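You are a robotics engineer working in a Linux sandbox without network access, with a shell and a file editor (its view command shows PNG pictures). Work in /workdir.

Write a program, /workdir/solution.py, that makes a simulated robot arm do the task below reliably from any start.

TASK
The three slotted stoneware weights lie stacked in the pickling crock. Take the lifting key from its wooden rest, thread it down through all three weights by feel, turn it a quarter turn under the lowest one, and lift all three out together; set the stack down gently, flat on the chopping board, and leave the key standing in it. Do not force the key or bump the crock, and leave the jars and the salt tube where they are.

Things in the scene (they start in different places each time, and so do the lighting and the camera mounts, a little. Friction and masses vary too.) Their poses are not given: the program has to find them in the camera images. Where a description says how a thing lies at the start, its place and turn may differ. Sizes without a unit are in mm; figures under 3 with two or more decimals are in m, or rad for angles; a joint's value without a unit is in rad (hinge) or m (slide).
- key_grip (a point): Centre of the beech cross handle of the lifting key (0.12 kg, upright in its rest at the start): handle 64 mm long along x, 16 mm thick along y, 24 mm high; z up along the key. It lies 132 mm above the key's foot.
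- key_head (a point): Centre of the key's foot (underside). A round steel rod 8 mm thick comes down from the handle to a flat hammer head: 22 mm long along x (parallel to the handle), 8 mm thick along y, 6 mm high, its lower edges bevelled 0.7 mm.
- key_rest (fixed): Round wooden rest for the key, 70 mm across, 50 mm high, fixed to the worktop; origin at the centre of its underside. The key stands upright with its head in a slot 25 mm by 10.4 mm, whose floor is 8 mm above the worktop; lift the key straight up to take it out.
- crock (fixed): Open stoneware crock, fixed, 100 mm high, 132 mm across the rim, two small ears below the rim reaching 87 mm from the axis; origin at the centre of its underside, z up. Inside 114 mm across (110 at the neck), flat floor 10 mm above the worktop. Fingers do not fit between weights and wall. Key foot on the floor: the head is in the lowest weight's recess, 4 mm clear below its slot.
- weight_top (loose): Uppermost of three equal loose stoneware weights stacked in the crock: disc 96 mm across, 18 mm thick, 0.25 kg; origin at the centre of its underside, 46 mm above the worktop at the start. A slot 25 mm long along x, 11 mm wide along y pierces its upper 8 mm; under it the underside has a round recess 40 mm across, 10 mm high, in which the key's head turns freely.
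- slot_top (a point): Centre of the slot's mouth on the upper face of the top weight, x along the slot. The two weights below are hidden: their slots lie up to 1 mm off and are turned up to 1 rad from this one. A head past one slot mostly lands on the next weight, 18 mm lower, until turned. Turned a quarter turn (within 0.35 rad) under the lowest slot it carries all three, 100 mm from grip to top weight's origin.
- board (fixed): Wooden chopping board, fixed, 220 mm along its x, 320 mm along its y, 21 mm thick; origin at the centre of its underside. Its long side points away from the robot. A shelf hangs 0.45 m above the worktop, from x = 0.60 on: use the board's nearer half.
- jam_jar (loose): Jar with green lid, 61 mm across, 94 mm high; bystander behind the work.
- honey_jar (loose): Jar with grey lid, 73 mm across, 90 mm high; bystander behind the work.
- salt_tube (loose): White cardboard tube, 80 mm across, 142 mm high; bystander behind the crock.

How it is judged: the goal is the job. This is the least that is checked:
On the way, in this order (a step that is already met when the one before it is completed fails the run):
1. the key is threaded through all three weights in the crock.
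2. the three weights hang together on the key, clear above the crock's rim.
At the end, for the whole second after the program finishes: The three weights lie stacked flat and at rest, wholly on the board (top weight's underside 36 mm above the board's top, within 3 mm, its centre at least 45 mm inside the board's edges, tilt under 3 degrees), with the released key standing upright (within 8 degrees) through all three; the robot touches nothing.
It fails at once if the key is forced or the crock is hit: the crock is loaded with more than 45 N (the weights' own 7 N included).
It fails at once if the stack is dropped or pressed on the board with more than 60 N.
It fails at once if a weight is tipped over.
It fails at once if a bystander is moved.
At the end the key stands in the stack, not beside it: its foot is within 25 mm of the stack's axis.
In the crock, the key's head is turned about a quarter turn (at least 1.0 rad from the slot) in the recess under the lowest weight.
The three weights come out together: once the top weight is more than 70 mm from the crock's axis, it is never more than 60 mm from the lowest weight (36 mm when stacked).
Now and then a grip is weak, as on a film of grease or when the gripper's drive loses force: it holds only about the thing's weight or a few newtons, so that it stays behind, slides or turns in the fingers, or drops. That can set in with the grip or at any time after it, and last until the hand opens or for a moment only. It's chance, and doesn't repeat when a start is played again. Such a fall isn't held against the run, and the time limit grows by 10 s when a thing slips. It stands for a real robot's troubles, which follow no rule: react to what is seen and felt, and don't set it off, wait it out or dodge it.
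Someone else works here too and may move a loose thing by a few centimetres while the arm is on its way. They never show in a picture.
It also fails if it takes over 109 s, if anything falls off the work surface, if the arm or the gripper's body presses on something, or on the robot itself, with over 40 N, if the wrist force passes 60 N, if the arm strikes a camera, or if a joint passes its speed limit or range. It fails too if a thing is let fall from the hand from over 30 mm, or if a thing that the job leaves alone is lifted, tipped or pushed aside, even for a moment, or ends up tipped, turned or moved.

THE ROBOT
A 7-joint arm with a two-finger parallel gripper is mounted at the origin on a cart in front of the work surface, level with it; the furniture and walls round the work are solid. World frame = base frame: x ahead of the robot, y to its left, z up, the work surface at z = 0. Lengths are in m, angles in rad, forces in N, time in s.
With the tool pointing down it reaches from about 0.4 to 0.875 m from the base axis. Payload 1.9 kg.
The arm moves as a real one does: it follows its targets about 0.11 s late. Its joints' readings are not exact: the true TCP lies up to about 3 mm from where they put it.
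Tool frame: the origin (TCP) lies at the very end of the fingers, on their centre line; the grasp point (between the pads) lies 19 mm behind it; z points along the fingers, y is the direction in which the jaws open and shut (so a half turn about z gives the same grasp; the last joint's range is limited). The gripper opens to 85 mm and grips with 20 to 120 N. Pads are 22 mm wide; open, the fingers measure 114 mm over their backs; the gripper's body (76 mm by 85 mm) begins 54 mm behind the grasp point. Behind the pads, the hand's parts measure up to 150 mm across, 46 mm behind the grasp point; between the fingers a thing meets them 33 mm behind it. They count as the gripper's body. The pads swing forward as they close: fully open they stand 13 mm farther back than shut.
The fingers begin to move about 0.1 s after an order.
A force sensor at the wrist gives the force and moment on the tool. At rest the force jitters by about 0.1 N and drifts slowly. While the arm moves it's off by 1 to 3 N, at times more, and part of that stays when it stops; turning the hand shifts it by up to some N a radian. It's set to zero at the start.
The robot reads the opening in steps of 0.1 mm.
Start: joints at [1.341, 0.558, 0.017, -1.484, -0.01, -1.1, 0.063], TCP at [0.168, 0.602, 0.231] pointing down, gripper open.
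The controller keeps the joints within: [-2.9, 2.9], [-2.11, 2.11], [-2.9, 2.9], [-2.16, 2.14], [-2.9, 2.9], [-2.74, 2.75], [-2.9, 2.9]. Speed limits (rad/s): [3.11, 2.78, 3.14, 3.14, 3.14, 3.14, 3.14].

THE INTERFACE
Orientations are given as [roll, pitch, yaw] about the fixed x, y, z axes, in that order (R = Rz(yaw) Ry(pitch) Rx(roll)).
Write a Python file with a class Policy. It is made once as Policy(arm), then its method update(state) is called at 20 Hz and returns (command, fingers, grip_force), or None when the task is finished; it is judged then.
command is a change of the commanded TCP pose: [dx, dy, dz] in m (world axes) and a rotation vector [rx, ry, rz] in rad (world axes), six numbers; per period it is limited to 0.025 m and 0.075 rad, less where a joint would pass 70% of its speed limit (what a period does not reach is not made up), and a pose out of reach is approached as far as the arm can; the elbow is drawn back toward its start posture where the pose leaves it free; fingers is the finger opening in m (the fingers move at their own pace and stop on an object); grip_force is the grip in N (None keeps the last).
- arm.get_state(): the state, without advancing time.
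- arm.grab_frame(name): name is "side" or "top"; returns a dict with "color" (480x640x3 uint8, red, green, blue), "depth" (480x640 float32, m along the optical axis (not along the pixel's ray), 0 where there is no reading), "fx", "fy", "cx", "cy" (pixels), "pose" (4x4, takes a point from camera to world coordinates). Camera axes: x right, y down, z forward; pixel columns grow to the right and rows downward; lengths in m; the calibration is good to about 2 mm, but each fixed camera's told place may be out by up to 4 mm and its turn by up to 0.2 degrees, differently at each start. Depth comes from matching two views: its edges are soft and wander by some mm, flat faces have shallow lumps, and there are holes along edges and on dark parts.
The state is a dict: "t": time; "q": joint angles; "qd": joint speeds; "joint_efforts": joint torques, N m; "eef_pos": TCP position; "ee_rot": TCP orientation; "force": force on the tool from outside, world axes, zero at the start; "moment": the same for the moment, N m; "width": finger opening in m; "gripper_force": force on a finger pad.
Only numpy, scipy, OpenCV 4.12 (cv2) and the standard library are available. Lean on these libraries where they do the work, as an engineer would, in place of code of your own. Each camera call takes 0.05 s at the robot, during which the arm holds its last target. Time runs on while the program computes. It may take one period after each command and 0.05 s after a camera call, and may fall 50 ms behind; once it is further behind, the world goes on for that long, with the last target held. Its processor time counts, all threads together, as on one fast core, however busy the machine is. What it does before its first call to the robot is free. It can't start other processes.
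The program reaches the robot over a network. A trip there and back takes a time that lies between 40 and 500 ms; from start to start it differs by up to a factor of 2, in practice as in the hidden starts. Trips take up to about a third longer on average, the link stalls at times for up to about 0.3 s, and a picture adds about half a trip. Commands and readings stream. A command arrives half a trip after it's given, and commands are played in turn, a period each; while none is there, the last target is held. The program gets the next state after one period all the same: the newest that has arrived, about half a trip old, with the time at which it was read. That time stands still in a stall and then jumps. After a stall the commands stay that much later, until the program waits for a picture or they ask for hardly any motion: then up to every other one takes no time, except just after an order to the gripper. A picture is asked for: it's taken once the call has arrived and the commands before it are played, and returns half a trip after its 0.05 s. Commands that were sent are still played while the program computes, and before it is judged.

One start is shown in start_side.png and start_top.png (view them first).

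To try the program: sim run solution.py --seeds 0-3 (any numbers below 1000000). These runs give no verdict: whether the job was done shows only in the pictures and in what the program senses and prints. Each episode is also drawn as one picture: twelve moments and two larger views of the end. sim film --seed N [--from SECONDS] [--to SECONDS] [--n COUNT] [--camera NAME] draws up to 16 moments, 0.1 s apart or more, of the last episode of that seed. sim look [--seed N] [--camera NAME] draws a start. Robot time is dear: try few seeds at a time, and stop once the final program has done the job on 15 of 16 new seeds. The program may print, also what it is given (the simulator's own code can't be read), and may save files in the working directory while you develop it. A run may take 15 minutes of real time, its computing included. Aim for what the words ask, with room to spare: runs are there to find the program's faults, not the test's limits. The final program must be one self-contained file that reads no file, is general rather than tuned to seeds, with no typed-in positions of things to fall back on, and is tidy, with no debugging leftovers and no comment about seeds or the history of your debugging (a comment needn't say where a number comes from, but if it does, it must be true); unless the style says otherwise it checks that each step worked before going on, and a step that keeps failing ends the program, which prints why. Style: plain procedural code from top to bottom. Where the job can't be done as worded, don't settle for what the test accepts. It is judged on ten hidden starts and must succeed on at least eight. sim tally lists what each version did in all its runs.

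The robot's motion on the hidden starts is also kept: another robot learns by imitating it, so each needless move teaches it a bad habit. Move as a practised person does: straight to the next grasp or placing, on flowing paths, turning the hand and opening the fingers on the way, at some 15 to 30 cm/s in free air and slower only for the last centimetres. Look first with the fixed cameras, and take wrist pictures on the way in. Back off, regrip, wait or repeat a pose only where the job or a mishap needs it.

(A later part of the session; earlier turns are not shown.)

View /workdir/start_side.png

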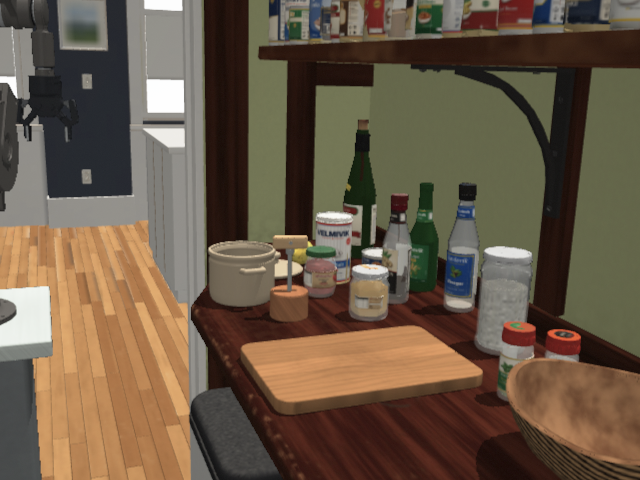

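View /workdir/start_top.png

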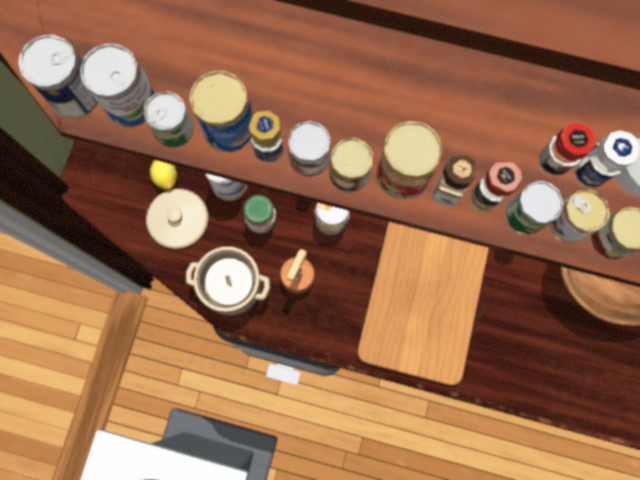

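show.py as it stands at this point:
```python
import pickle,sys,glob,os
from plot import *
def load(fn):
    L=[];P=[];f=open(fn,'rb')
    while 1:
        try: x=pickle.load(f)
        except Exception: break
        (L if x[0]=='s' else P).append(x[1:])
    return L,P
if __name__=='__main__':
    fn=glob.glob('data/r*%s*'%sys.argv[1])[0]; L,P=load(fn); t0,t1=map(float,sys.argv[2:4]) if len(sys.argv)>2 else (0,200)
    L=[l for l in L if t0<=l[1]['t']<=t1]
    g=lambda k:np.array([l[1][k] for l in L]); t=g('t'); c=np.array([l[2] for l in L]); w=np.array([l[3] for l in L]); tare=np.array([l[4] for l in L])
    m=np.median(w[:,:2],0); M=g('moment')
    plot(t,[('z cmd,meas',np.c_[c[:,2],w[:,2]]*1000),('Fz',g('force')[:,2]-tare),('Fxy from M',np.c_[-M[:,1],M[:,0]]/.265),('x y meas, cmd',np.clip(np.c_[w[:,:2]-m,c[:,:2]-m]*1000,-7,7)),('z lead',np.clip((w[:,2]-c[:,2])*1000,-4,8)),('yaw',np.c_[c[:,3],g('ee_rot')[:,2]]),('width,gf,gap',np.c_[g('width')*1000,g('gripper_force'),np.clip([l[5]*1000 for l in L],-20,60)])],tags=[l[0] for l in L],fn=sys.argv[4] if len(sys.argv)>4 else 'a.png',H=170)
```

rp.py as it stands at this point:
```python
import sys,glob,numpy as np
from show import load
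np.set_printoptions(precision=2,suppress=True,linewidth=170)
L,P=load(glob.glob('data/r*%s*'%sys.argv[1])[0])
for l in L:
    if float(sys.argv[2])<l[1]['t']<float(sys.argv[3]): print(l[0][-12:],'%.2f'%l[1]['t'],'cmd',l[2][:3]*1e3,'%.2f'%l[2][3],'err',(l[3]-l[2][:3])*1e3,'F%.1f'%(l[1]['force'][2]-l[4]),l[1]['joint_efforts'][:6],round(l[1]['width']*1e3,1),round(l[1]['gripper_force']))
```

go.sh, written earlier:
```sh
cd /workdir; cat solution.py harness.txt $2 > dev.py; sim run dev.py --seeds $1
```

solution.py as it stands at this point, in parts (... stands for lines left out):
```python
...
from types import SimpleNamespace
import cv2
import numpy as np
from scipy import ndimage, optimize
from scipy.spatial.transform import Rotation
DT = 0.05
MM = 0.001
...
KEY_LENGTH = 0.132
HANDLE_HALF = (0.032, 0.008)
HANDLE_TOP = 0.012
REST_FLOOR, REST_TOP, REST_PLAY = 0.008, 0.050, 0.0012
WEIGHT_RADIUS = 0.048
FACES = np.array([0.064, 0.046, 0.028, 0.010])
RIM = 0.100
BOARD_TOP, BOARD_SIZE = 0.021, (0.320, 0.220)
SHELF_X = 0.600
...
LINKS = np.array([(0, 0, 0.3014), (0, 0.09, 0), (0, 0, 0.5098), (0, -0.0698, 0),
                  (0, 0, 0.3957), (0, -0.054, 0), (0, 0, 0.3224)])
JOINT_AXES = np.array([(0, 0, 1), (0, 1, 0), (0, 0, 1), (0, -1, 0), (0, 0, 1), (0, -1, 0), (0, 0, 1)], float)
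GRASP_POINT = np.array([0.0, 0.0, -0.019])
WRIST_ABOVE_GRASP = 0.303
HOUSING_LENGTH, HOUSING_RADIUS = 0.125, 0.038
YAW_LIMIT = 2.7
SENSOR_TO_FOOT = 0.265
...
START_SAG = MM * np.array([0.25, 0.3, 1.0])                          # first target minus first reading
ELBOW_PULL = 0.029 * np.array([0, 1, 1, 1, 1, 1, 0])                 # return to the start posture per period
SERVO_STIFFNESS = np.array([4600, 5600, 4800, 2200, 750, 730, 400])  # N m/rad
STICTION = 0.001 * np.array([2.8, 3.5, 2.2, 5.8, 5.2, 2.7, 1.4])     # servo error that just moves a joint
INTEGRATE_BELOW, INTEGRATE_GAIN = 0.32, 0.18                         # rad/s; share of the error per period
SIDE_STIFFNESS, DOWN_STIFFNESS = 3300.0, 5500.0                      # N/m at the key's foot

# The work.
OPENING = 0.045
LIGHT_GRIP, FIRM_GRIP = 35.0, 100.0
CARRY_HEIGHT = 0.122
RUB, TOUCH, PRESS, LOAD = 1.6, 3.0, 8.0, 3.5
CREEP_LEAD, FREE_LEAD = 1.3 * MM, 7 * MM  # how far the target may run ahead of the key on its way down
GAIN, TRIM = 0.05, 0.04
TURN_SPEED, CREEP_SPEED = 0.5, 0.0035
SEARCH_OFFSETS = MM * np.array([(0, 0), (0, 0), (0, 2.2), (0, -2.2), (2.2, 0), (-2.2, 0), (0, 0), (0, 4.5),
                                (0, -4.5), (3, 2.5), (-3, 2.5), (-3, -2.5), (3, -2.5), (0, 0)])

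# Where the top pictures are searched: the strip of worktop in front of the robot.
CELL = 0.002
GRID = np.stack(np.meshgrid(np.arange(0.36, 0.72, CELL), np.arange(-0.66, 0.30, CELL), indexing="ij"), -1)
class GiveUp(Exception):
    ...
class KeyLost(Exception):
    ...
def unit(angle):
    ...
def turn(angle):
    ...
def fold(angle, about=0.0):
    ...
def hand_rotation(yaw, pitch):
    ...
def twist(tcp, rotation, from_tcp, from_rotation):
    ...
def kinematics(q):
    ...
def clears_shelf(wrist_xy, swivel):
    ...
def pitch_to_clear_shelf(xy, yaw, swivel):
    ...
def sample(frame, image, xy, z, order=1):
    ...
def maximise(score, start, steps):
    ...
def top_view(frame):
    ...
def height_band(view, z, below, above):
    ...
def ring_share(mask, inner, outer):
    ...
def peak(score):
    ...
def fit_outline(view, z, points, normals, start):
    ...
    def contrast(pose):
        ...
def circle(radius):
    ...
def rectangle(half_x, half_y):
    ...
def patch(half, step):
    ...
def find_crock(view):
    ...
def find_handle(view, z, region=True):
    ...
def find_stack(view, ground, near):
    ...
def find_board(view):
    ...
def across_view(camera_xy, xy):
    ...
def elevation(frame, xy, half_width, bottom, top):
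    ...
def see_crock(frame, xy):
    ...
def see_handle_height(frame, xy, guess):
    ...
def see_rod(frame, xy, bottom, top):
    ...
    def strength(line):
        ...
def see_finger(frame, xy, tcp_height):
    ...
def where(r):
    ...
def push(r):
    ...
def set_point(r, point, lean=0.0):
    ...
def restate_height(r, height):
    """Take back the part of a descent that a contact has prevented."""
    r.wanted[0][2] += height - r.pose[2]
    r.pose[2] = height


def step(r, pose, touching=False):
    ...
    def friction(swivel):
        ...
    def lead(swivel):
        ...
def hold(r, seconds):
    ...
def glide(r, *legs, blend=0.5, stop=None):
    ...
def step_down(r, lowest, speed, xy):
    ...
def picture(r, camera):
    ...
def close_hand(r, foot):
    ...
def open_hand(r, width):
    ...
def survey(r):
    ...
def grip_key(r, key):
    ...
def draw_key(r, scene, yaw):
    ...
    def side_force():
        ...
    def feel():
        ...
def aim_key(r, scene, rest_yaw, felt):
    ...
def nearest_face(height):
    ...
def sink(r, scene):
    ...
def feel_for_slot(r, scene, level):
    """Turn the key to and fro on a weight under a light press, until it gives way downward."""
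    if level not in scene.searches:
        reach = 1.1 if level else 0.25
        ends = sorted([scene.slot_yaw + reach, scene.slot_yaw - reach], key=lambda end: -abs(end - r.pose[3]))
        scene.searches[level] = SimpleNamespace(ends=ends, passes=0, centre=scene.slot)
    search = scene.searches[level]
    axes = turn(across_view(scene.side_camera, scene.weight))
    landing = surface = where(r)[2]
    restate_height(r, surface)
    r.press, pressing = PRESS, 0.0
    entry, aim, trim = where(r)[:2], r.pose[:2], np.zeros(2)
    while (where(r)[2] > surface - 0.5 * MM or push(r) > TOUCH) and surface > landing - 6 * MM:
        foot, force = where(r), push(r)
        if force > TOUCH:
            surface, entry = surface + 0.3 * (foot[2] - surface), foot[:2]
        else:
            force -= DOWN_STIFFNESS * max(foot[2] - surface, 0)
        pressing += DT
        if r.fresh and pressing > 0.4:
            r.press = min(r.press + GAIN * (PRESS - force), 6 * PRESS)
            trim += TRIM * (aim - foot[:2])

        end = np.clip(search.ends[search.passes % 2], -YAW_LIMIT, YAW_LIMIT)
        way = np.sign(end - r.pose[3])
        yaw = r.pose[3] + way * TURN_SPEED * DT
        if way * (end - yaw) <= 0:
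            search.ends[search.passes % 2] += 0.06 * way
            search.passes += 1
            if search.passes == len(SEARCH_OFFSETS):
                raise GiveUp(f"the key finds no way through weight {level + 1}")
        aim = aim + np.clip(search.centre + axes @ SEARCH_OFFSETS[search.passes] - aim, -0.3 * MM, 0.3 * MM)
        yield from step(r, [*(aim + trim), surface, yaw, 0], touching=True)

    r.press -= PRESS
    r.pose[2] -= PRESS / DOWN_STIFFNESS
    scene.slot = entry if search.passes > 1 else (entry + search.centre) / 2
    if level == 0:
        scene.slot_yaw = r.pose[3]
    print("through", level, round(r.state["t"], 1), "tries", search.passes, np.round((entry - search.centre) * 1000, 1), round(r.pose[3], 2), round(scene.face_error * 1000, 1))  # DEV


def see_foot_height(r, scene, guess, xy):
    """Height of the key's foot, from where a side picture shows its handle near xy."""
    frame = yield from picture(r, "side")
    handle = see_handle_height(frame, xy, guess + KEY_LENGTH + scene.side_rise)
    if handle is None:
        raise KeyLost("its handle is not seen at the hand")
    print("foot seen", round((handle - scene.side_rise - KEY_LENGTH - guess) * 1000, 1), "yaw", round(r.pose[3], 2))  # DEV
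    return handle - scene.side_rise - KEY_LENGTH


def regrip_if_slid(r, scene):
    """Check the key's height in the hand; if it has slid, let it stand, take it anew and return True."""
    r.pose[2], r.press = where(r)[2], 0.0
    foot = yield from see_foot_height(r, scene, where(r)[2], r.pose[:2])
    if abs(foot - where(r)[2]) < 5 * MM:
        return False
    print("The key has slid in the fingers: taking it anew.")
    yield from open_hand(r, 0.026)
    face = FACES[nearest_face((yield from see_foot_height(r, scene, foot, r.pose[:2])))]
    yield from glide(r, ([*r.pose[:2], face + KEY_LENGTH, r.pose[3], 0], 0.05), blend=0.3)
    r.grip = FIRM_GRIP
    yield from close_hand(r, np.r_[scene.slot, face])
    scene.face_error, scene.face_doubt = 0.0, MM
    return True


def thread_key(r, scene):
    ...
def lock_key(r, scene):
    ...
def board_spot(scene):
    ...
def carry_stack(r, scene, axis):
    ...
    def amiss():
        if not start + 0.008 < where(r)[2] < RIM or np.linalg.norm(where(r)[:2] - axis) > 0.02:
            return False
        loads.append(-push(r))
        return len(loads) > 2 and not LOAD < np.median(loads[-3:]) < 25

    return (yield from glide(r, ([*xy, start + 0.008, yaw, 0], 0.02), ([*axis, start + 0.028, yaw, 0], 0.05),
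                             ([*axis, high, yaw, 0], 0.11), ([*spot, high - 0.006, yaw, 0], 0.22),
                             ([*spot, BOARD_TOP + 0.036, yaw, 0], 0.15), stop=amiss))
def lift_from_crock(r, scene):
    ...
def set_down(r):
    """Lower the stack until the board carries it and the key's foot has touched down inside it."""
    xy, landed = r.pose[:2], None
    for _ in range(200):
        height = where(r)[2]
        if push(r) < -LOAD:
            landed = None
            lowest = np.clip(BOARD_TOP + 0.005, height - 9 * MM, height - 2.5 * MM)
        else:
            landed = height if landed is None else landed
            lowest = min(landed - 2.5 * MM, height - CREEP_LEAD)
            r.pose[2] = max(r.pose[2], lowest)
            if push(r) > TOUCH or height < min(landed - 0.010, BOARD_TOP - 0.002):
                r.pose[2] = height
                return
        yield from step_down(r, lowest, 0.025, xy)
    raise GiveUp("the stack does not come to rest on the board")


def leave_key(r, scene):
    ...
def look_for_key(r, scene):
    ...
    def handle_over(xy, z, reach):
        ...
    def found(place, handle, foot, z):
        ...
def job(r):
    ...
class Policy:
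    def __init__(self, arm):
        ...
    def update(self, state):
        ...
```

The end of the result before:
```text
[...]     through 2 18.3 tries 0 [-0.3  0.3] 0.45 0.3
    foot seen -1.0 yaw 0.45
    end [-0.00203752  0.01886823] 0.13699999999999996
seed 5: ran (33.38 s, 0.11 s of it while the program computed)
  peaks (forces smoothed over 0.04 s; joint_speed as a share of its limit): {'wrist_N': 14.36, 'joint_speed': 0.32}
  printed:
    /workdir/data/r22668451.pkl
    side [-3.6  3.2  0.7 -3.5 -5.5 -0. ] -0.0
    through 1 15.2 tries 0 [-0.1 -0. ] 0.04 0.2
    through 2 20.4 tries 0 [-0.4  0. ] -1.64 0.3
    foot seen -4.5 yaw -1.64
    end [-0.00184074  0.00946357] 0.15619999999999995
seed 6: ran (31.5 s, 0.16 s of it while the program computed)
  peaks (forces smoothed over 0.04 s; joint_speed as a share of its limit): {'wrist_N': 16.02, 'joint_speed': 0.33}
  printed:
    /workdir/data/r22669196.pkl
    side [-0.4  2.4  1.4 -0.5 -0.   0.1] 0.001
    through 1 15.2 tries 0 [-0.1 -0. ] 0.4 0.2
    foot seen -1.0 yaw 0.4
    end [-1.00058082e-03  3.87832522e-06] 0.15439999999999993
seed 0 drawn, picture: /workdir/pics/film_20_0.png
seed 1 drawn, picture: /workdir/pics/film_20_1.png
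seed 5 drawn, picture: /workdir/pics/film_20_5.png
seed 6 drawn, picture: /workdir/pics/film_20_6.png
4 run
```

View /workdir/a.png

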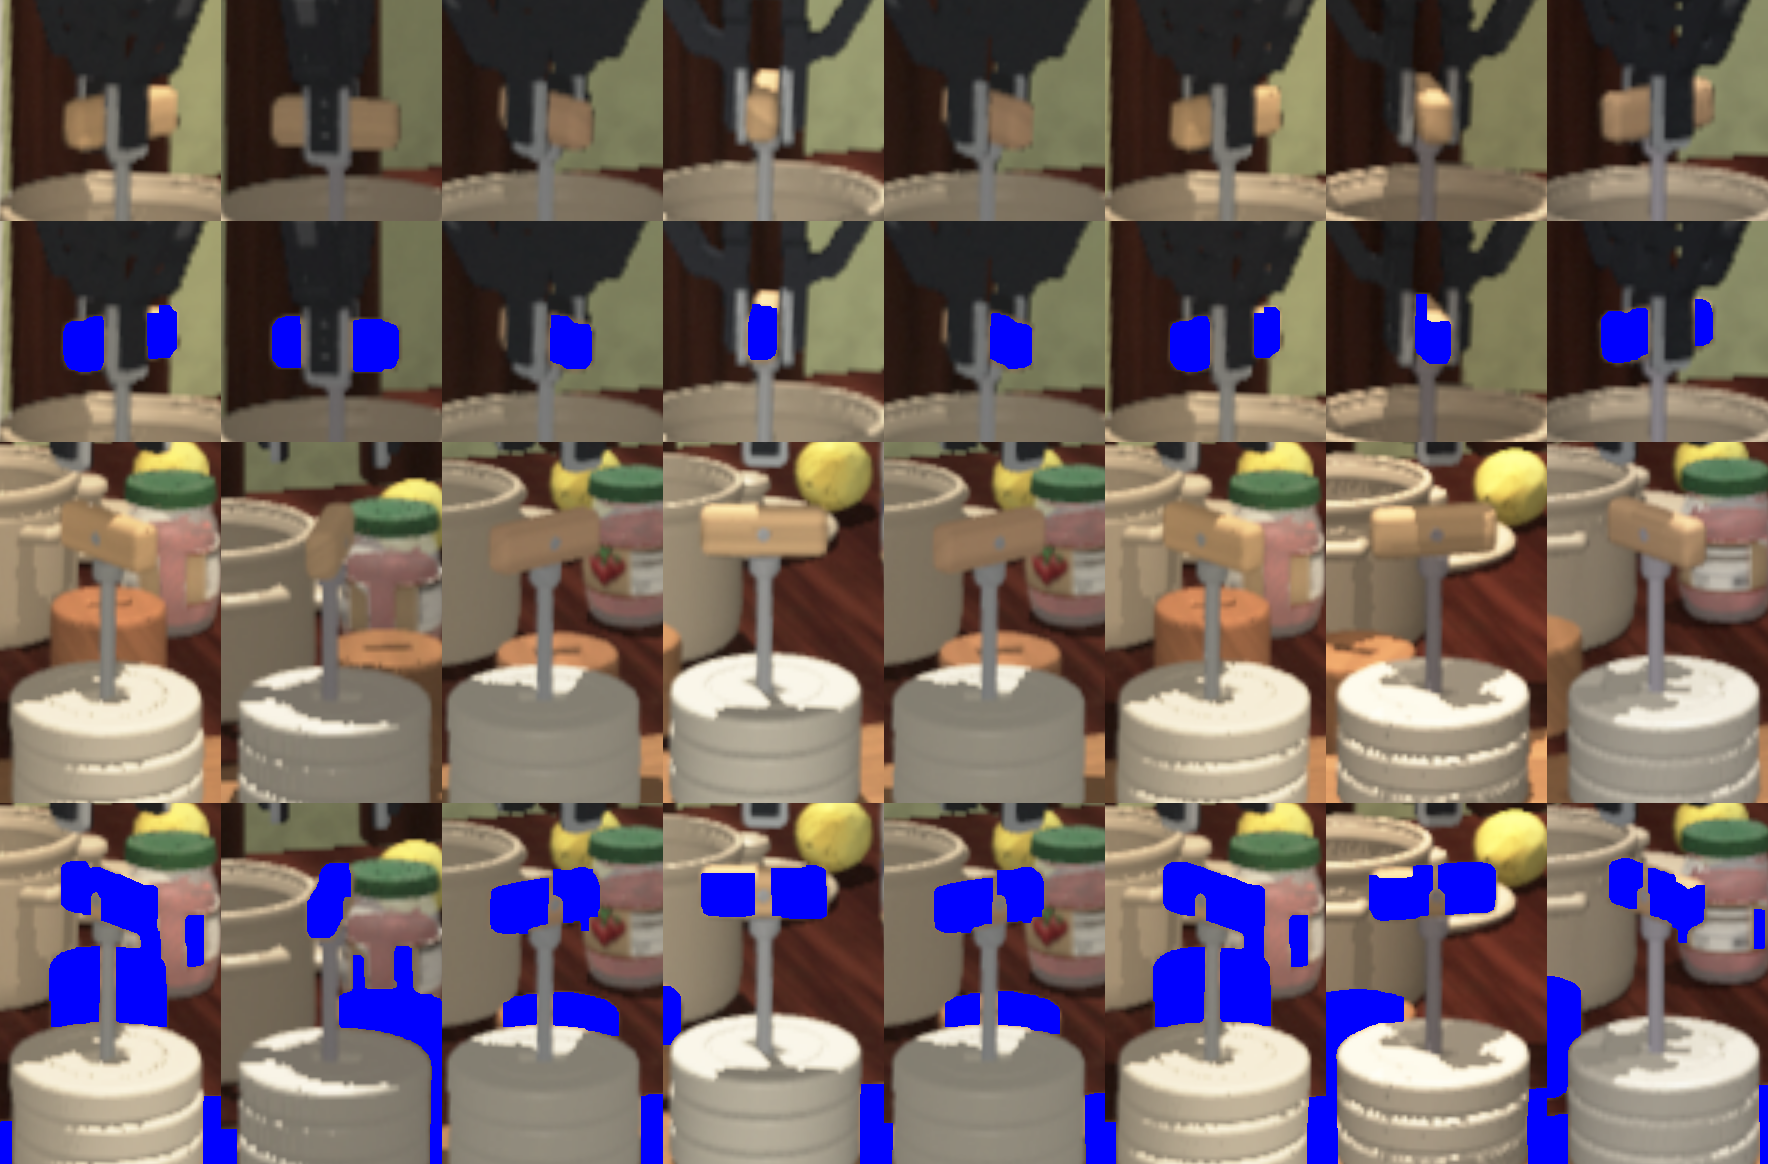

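```bash
cd /workdir; python3 - <<'E'
s=open('solution.py').read()
s=s.replace('''    print("foot seen", round((handle''','''    # Seen end-on from a little above, the handle's near end hides the far one and looks lower.
    handle += 4 * MM * np.sin(r.pose[3] - across_view(scene.side_camera, xy)) ** 2
    print("foot seen", round((handle''')
s=s.replace("lowest = np.clip(BOARD_TOP + 0.005, height - 9 * MM, height - 2.5 * MM)","lowest = np.clip(BOARD_TOP + 0.003, height - 0.010, height - 3 * MM)").replace("lowest = min(landed - 2.5 * MM, height - CREEP_LEAD)","lowest = min(landed - 3.5 * MM, height - 2 * MM)").replace("BOARD_TOP + 0.036","BOARD_TOP + 0.030")
s=s.replace("            r.pose[2] = max(r.pose[2], lowest)\n","            restate_height(r, max(r.pose[2], lowest))\n").replace("                r.pose[2] = height\n                return","                restate_height(r, height - 0.5 * MM)\n                return")
s=s.replace("    r.pose[2], r.press = where(r)[2], 0.0\n    foot =","    r.press = 0.0\n    if push(r) > RUB:\n        restate_height(r, where(r)[2])\n    foot =")
s=s.replace("GAIN, TRIM = 0.05, 0.04\n","").replace("GAIN * (PRESS","0.05 * (PRESS").replace("TRIM * (aim","0.04 * (aim")
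open('solution.py','w').write(s)
E
bash go.sh 7-14 | grep -v drawn
```

```text
seed 7: ran (76.46 s, 1.61 s of it while the program computed)
  peaks (forces smoothed over 0.04 s; joint_speed as a share of its limit): {'wrist_N': 27.29, 'joint_speed': 0.41}
  printed:
    /workdir/data/r22756760.pkl
    side [-4.  -0.2 -0.2 -6.5 -4.8 -1.2] 0.0
    through 1 15.4 tries 0 [ 0.2 -0.4] 0.83 0.0
    through 2 19.8 tries 0 [-0.3 -0.1] -0.24 0.2
    foot seen -0.5 yaw -0.24
    end [-0.00078463 -0.26789787] 0.15429999999999994
    Looking for the key: it leans in the stack.
    end [-0.00082878 -0.26482611] 0.15429999999999994
    Looking for the key: it leans in the stack.
    end [-0.00549988 -0.25004008] 0.15179999999999993
    Looking for the key: it leans in the stack.
    end [-0.00549504 -0.25002991] 0.15179999999999993
    Looking for the key: it leans in the stack.
    Stopped: the key keeps getting lost.
seed 8: ran (33.07 s, 0.29 s of it while the program computed)
  peaks (forces smoothed over 0.04 s; joint_speed as a share of its limit): {'wrist_N': 24.15, 'joint_speed': 0.34}
  printed:
    /workdir/data/r22756653.pkl
    side [ 3.4 -3.2 -0.2  1.   1.   0.2] 0.007
    through 1 16.8 tries 1 [-0.3  0.8] 0.67 0.1
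    through 2 20.5 tries 0 [-0.3  0. ] -0.35 0.1
    foot seen -0.9 yaw -0.35
    end [ 0.00228982 -0.02074606] 0.1583
seed 9: ran (31.6 s, 0.29 s of it while the program computed)
  peaks (forces smoothed over 0.04 s; joint_speed as a share of its limit): {'wrist_N': 10.9, 'joint_speed': 0.4}
  printed:
    /workdir/data/r22756778.pkl
    side [ -9.    0.4  -0.1 -14.5  -6.   -1.5] 0.026
    through 1 15.3 tries 0 [-0.5 -0.2] 1.76 0.0
    through 2 19.7 tries 0 [-0.  -0.1] 0.26 0.2
    foot seen -0.6 yaw 0.26
    end [-0.003  0.   ] 0.15239999999999992
seed 10: ran (32.86 s, 0.1 s of it while the program computed)
  peaks (forces smoothed over 0.04 s; joint_speed as a share of its limit): {'wrist_N': 18.36, 'joint_speed': 0.4}
  printed:
    /workdir/data/r22756926.pkl
    side [-2.6  2.2 -0.3 -7.6 -4.5 -2.5] 0.017
    through 1 15.7 tries 0 [0.3 0.2] 1.16 0.2
    through 2 20.2 tries 0 [-0.3 -0.1] -0.24 0.3
    foot seen 0.5 yaw -0.24
    end [-0.00201683  0.0006915 ] 0.14169999999999994
seed 11: ran (32.67 s, 0.17 s of it while the program computed)
  peaks (forces smoothed over 0.04 s; joint_speed as a share of its limit): {'wrist_N': 23.76, 'joint_speed': 0.33}
  printed:
    /workdir/data/r22810567.pkl
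    side [ 4.4  3.8 -0.7  1.5 -3.  -1.3] -0.0
    through 1 15.8 tries 0 [-0.4 -0. ] -0.15 0.2
    through 2 19.9 tries 0 [-0.2 -0.1] -1.33 0.2
    foot seen -1.9 yaw -1.33
    end [0.003 0.   ] 0.15679999999999994
seed 12: stopped at 16.38 s: the force at the wrist passed 60 N (16.38 s, 0.17 s of it while the program computed)
  peaks (forces smoothed over 0.04 s; joint_speed as a share of its limit): {'wrist_N': 61.48, 'joint_speed': 0.34}
  printed:
    /workdir/data/r22811299.pkl
    side [-5.6 -1.8 -0.8 -8.  -7.5 -3. ] 0.026
    through 1 15.9 tries 1 [-0.6  0.2] -1.94 0.2
seed 13: ran (30.81 s, 0.15 s of it while the program computed)
  peaks (forces smoothed over 0.04 s; joint_speed as a share of its limit): {'wrist_N': 22.36, 'joint_speed': 0.33}
  printed:
    /workdir/data/r22812847.pkl
    side [-2.   1.2  0.2 -4.5 -2.5 -0. ] 0.0
    through 1 14.6 tries 0 [-0.3 -0.1] -0.53 0.0
    foot seen -0.4 yaw -0.53
    end [-0.00168652 -0.03110149] 0.15569999999999995
seed 14: ran (32.69 s, 0.28 s of it while the program computed)
  peaks (forces smoothed over 0.04 s; joint_speed as a share of its limit): {'wrist_N': 14.12, 'joint_speed': 0.35}
  printed:
    /workdir/data/r22852172.pkl
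    side [ 1.6 -3.4  1.1 -2.7 -4.5 -4.1] 0.017
    through 1 15.0 tries 0 [ 0.2 -0.5] 1.48 1.9
    through 2 20.1 tries 0 [ 0.3 -0.3] -0.17 2.0
    foot seen -1.5 yaw -0.17
    end [-3.49974534e-03 -3.63788009e-05] 0.14659999999999995
8 run
```

```bash
cd /workdir; python3 show.py 22811299 10 20; python3 rp.py 22811299 15.0 17; python3 show.py 22756760 0 50 b.png; ls pics | grep _7.png
```

View /workdir/a.png

View /workdir/b.png

```text
ead_.feel_fo 15.05 cmd [494.28 -15.34  43.38] -1.79 err [-0.56  1.08 -0.28] F3.6 [ 14.2  -19.46 -15.13  24.83   3.86  -2.07] 15.7 29
ead_.feel_fo 15.10 cmd [494.3  -15.35  43.26] -1.82 err [-0.6   1.06 -0.28] F3.5 [ 14.11 -19.51 -15.18  24.8    3.86  -2.04] 15.7 29
ead_.feel_fo 15.15 cmd [494.32 -15.37  43.13] -1.84 err [-0.64  1.07 -0.29] F3.7 [ 14.13 -19.6  -15.18  24.85   3.8   -2.06] 15.7 29
ead_.feel_fo 15.20 cmd [494.34 -15.38  43.01] -1.87 err [-0.67  1.06 -0.29] F4.0 [ 14.14 -19.73 -15.26  24.74   3.8   -2.03] 15.7 29
ead_.feel_fo 15.25 cmd [494.35 -15.39  42.88] -1.89 err [-0.69  1.07 -0.3 ] F3.4 [ 14.13 -19.69 -15.33  24.87   3.77  -2.02] 15.7 29
ead_.feel_fo 15.30 cmd [494.37 -15.4   42.76] -1.92 err [-0.73  1.07 -0.3 ] F3.8 [ 14.14 -19.83 -15.25  24.85   3.89  -1.99] 15.7 29
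ead_.feel_fo 15.35 cmd [494.39 -15.42  42.62] -1.94 err [-0.77  1.07 -0.31] F3.8 [ 14.12 -19.98 -15.29  24.79   3.81  -2.03] 15.7 29
ead_.feel_fo 15.40 cmd [494.42 -15.43  42.49] -1.97 err [-0.81  1.07 -0.32] F3.6 [ 14.02 -19.98 -15.32  24.84   3.97  -2.01] 15.7 29
ead_.feel_fo 15.45 cmd [494.44 -15.44  42.35] -1.99 err [-0.84  1.08 -0.32] F3.5 [ 14.05 -20.12 -15.32  24.72   3.8   -2.03] 15.7 29
ead_.feel_fo 15.50 cmd [494.46 -15.45  42.21] -2.02 err [-0.87  1.08 -0.32] F3.9 [ 14.12 -20.06 -15.4   24.76   3.87  -2.03] 15.7 29
ead_.feel_fo 15.55 cmd [494.48 -15.46  42.07] -2.04 err [-0.9   1.08 -0.33] F4.1 [ 14.03 -20.15 -15.34  24.72   3.77  -2.04] 15.7 29
ead_.feel_fo 15.60 cmd [494.51 -15.47  41.93] -2.07 err [-0.95  1.08 -0.33] F4.1 [ 14.01 -20.25 -15.39  24.75   3.84  -2.01] 15.7 29
ead_.feel_fo 15.65 cmd [494.53 -15.48  41.79] -2.04 err [-0.96  1.1  -0.34] F4.9 [ 14.02 -20.39 -15.49  24.81   3.78  -2.01] 15.7 29
ead_.feel_fo 15.69 cmd [494.55 -15.49  41.65] -2.02 err [-0.99  1.11 -0.32] F4.2 [ 14.   -20.41 -15.45  24.73   3.85  -2.01] 15.7 29
ead_.feel_fo 15.75 cmd [494.58 -15.5   41.5 ] -1.99 err [-1.04  1.1  -0.36] F3.5 [ 13.88 -20.42 -15.42  24.78   3.84  -2.05] 15.7 29
ead_.feel_fo 15.79 cmd [494.6  -15.51  41.35] -1.97 err [-1.06  1.11 -0.34] F3.6 [ 13.9  -20.46 -15.51  24.8    3.87  -2.01] 15.7 29
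ead_.feel_fo 15.84 cmd [494.62 -15.52  41.2 ] -1.94 err [-1.1   1.11 -0.35] F3.8 [ 13.9  -20.63 -15.5   24.72   3.75  -2.02] 15.7 29
sink.step_do 15.90 cmd [494.42 -15.32  38.85] -1.94 err [-1.04  0.6   1.78] F2.7 [  4.71 -41.59 -11.93  16.89   3.05  -1.66] 15.7 29
sink.step_do 15.94 cmd [494.22 -15.12  37.95] -1.94 err [-0.81  0.39  2.71] F0.9 [-12.5  -66.64  -3.36   7.6    0.24  -0.4 ] 15.7 28
sink.step_do 16.00 cmd [494.02 -14.92  37.05] -1.94 err [-0.47  0.05  3.82] F0.1 [-21.86 -80.86  13.35  -2.03  -5.4    1.48] 15.7 28
sink.step_do 16.05 cmd [493.83 -14.72  36.15] -1.94 err [ 0.26 -0.41  5.25] F0.3 [-19.14 -76.21  13.42  -4.68  -5.36   2.14] 15.7 28
sink.step_do 16.10 cmd [493.83 -14.53  35.25] -1.94 err [ 0.64 -0.61  6.3 ] F0.5 [-16.93 -68.73   9.6   -2.95  -5.01   1.93] 15.7 28
sink.step_do 16.15 cmd [493.83 -14.53  34.35] -1.94 err [ 0.71 -0.01  7.  ] F0.6 [-12.86 -40.74   5.03  -2.5   -4.9    2.27] 15.7 28
picture.hold 16.20 cmd [493.83 -14.53  40.16] -1.94 err [0.91 0.35 0.  ] F4.4 [-11.81 -40.16   3.53  -2.79  -4.77   2.01] 15.7 29
picture.hold 16.25 cmd [493.83 -14.53  40.16] -1.94 err [ 1.31  0.09 -0.62] F38.4 [-12.88 -39.73   6.16  -7.87  -3.78   3.07] 14.9 99
picture.hold 16.30 cmd [493.83 -14.53  40.16] -1.94 err [ 1.81 -0.24 -0.83] F49.6 [-14.53 -40.58   9.43 -12.21  -3.98   4.25] 14.9 101
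film_28_7.png
```

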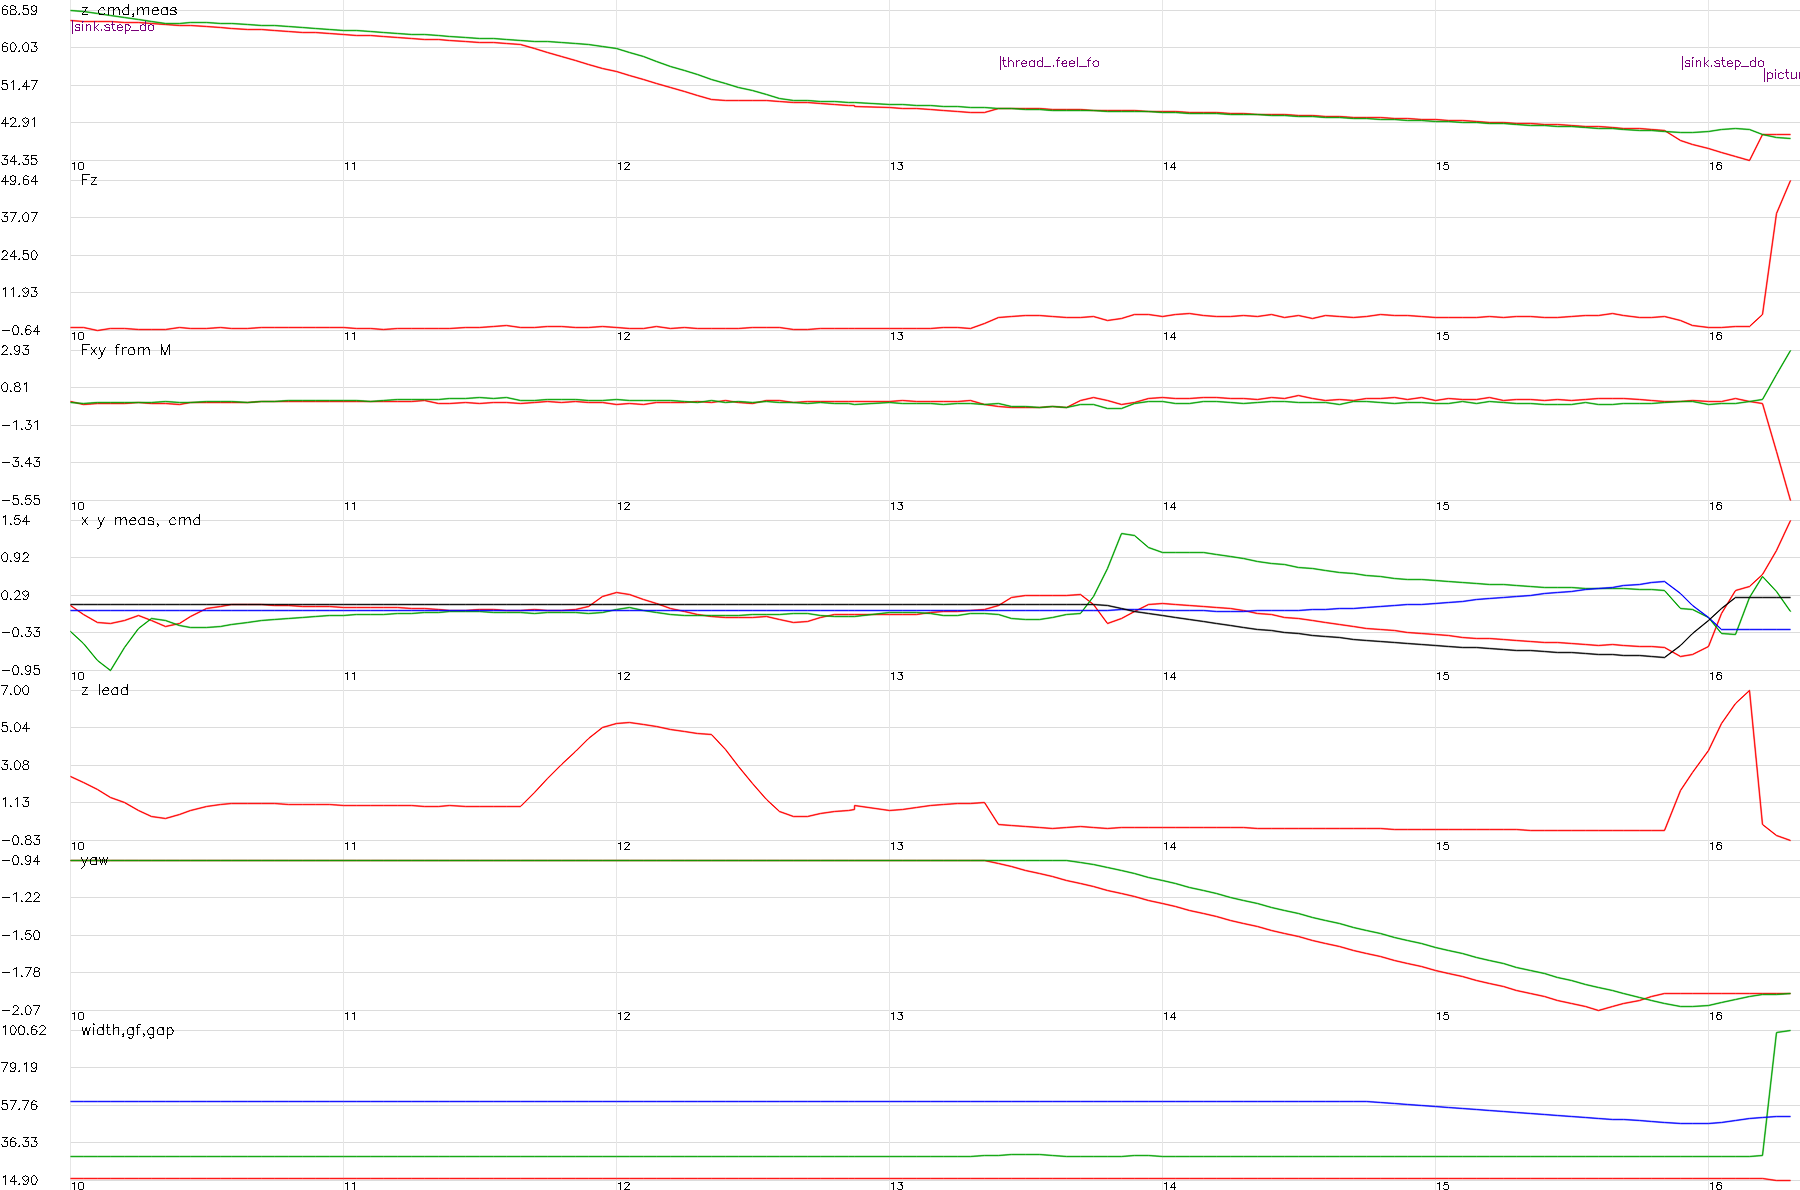

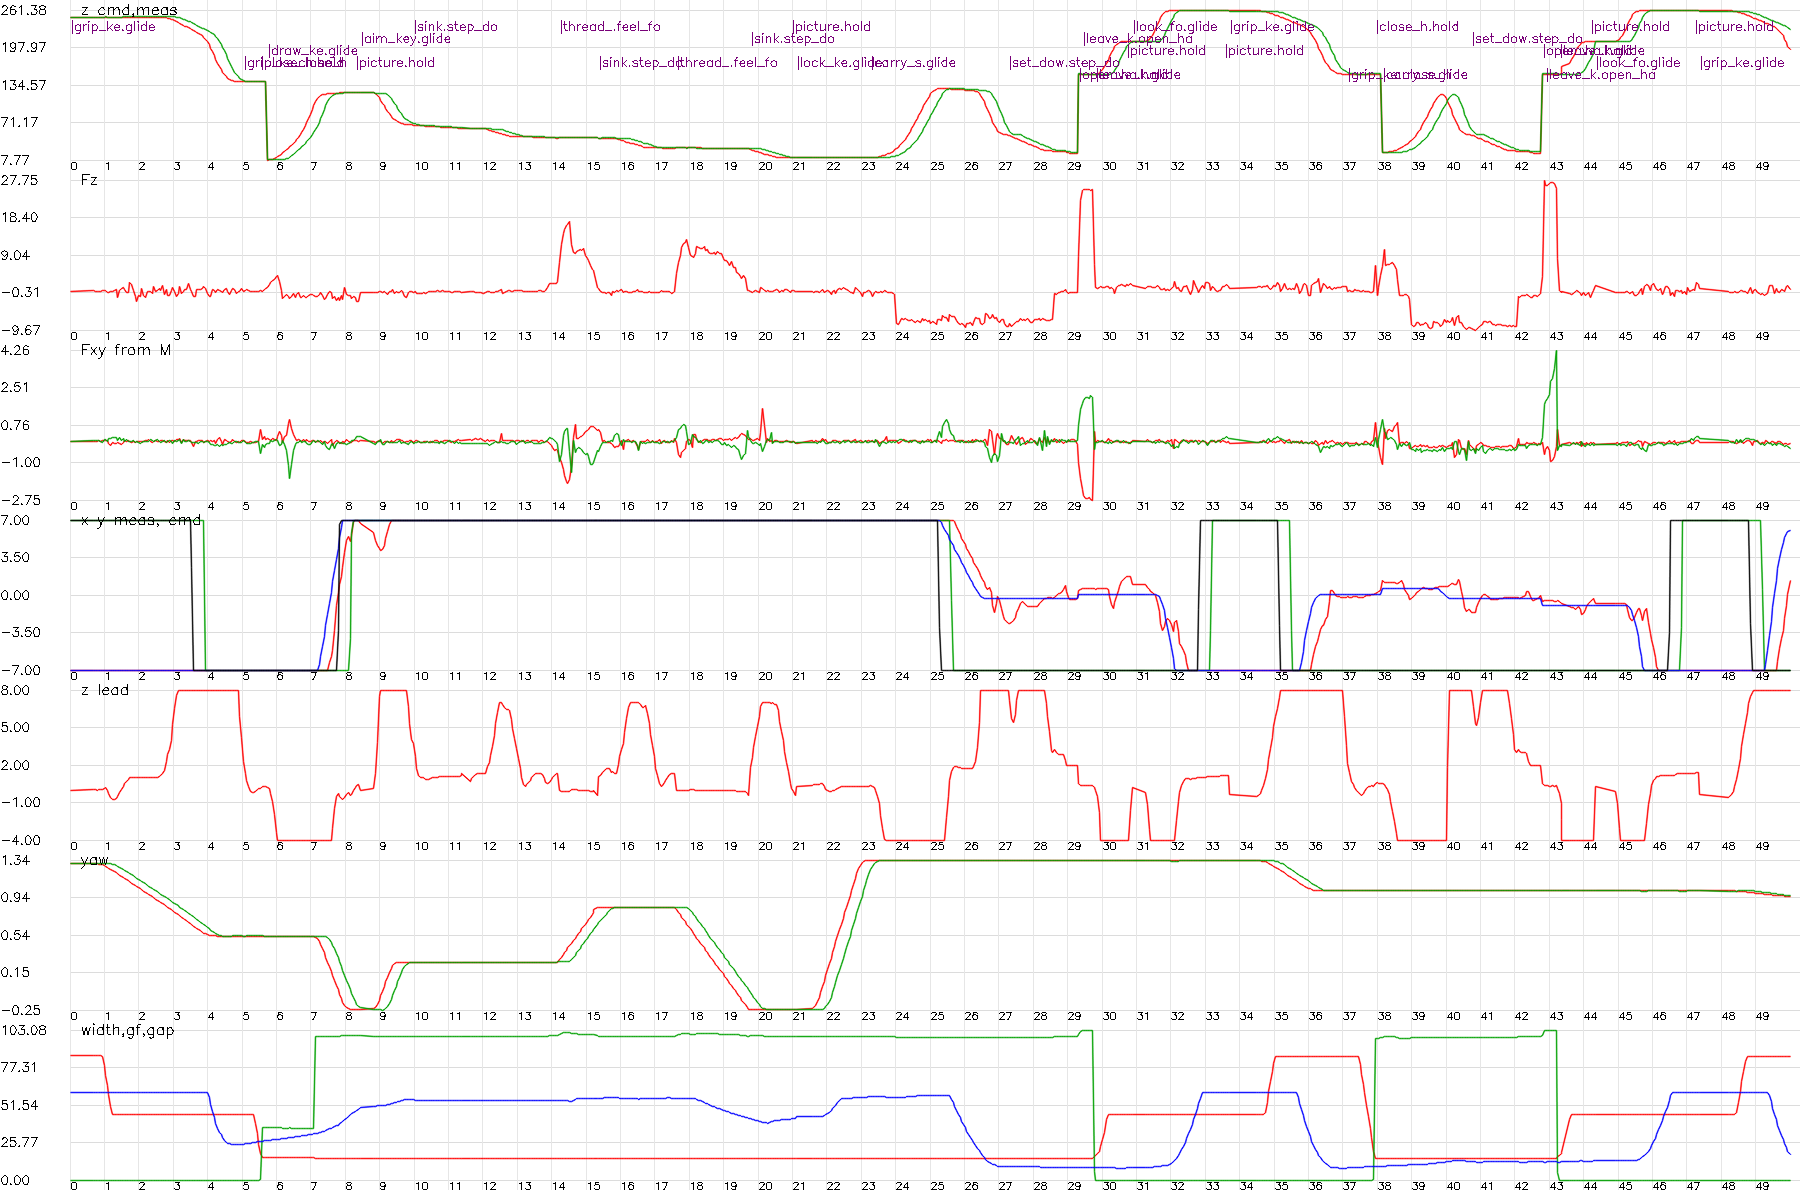

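```bash
cd /workdir; python3 rp.py 22811299 5 10.5 | awk 'NR%4==0{print $1,$2,$(NF-1),$NF}' | tr '\n' ';'; python3 - <<'E'
from solution import *
from show import load
L,P=load('data/r22756760.pkl'); a=[];b=[]
for n,f,st in P[4:]:
    if n=='side': a.append(elevation(f,st['eef_pos'][:2],.06,0,.22)[2][::-1,:,::-1].astype('u1'))
    else: b.append(cv2.resize(f['color'][220:380,300:440,::-1],(241,275)))
cv2.imwrite('a.png',cv2.resize(np.vstack([np.hstack(a),np.hstack(b)]),None,fx=1.5,fy=1.5))
E
sim film --seed 7 --from 29 --to 31.3 --n 16
```

View /workdir/a.png

```text
p_ke.close_h 5.16 45.0 0;p_ke.close_h 5.37 20.5 0;close_h.hold 5.57 15.6 35;raw_ke.glide 5.76 15.6 35;raw_ke.glide 5.97 15.6 36;raw_ke.glide 6.17 15.6 36;raw_ke.glide 6.37 15.6 36;raw_ke.glide 6.57 15.6 34;raw_ke.glide 6.77 15.4 34;raw_ke.glide 6.97 15.4 34;raw_ke.glide 7.17 15.4 34;raw_ke.glide 7.37 15.6 29;raw_ke.glide 7.57 15.6 29;raw_ke.glide 7.77 15.6 29;raw_ke.glide 7.97 15.6 29;raw_ke.glide 8.17 15.6 29;picture.hold 8.36 15.6 29;im_key.glide 8.85 15.6 29;im_key.glide 9.05 15.6 29;im_key.glide 9.25 15.6 29;im_key.glide 9.45 15.6 29;im_key.glide 9.64 15.6 29;im_key.glide 9.85 15.6 29;sink.step_do 10.05 15.6 29;sink.step_do 10.25 15.6 29;sink.step_do 10.44 15.6 29;picture: /workdir/pics/part_0_7.png
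```

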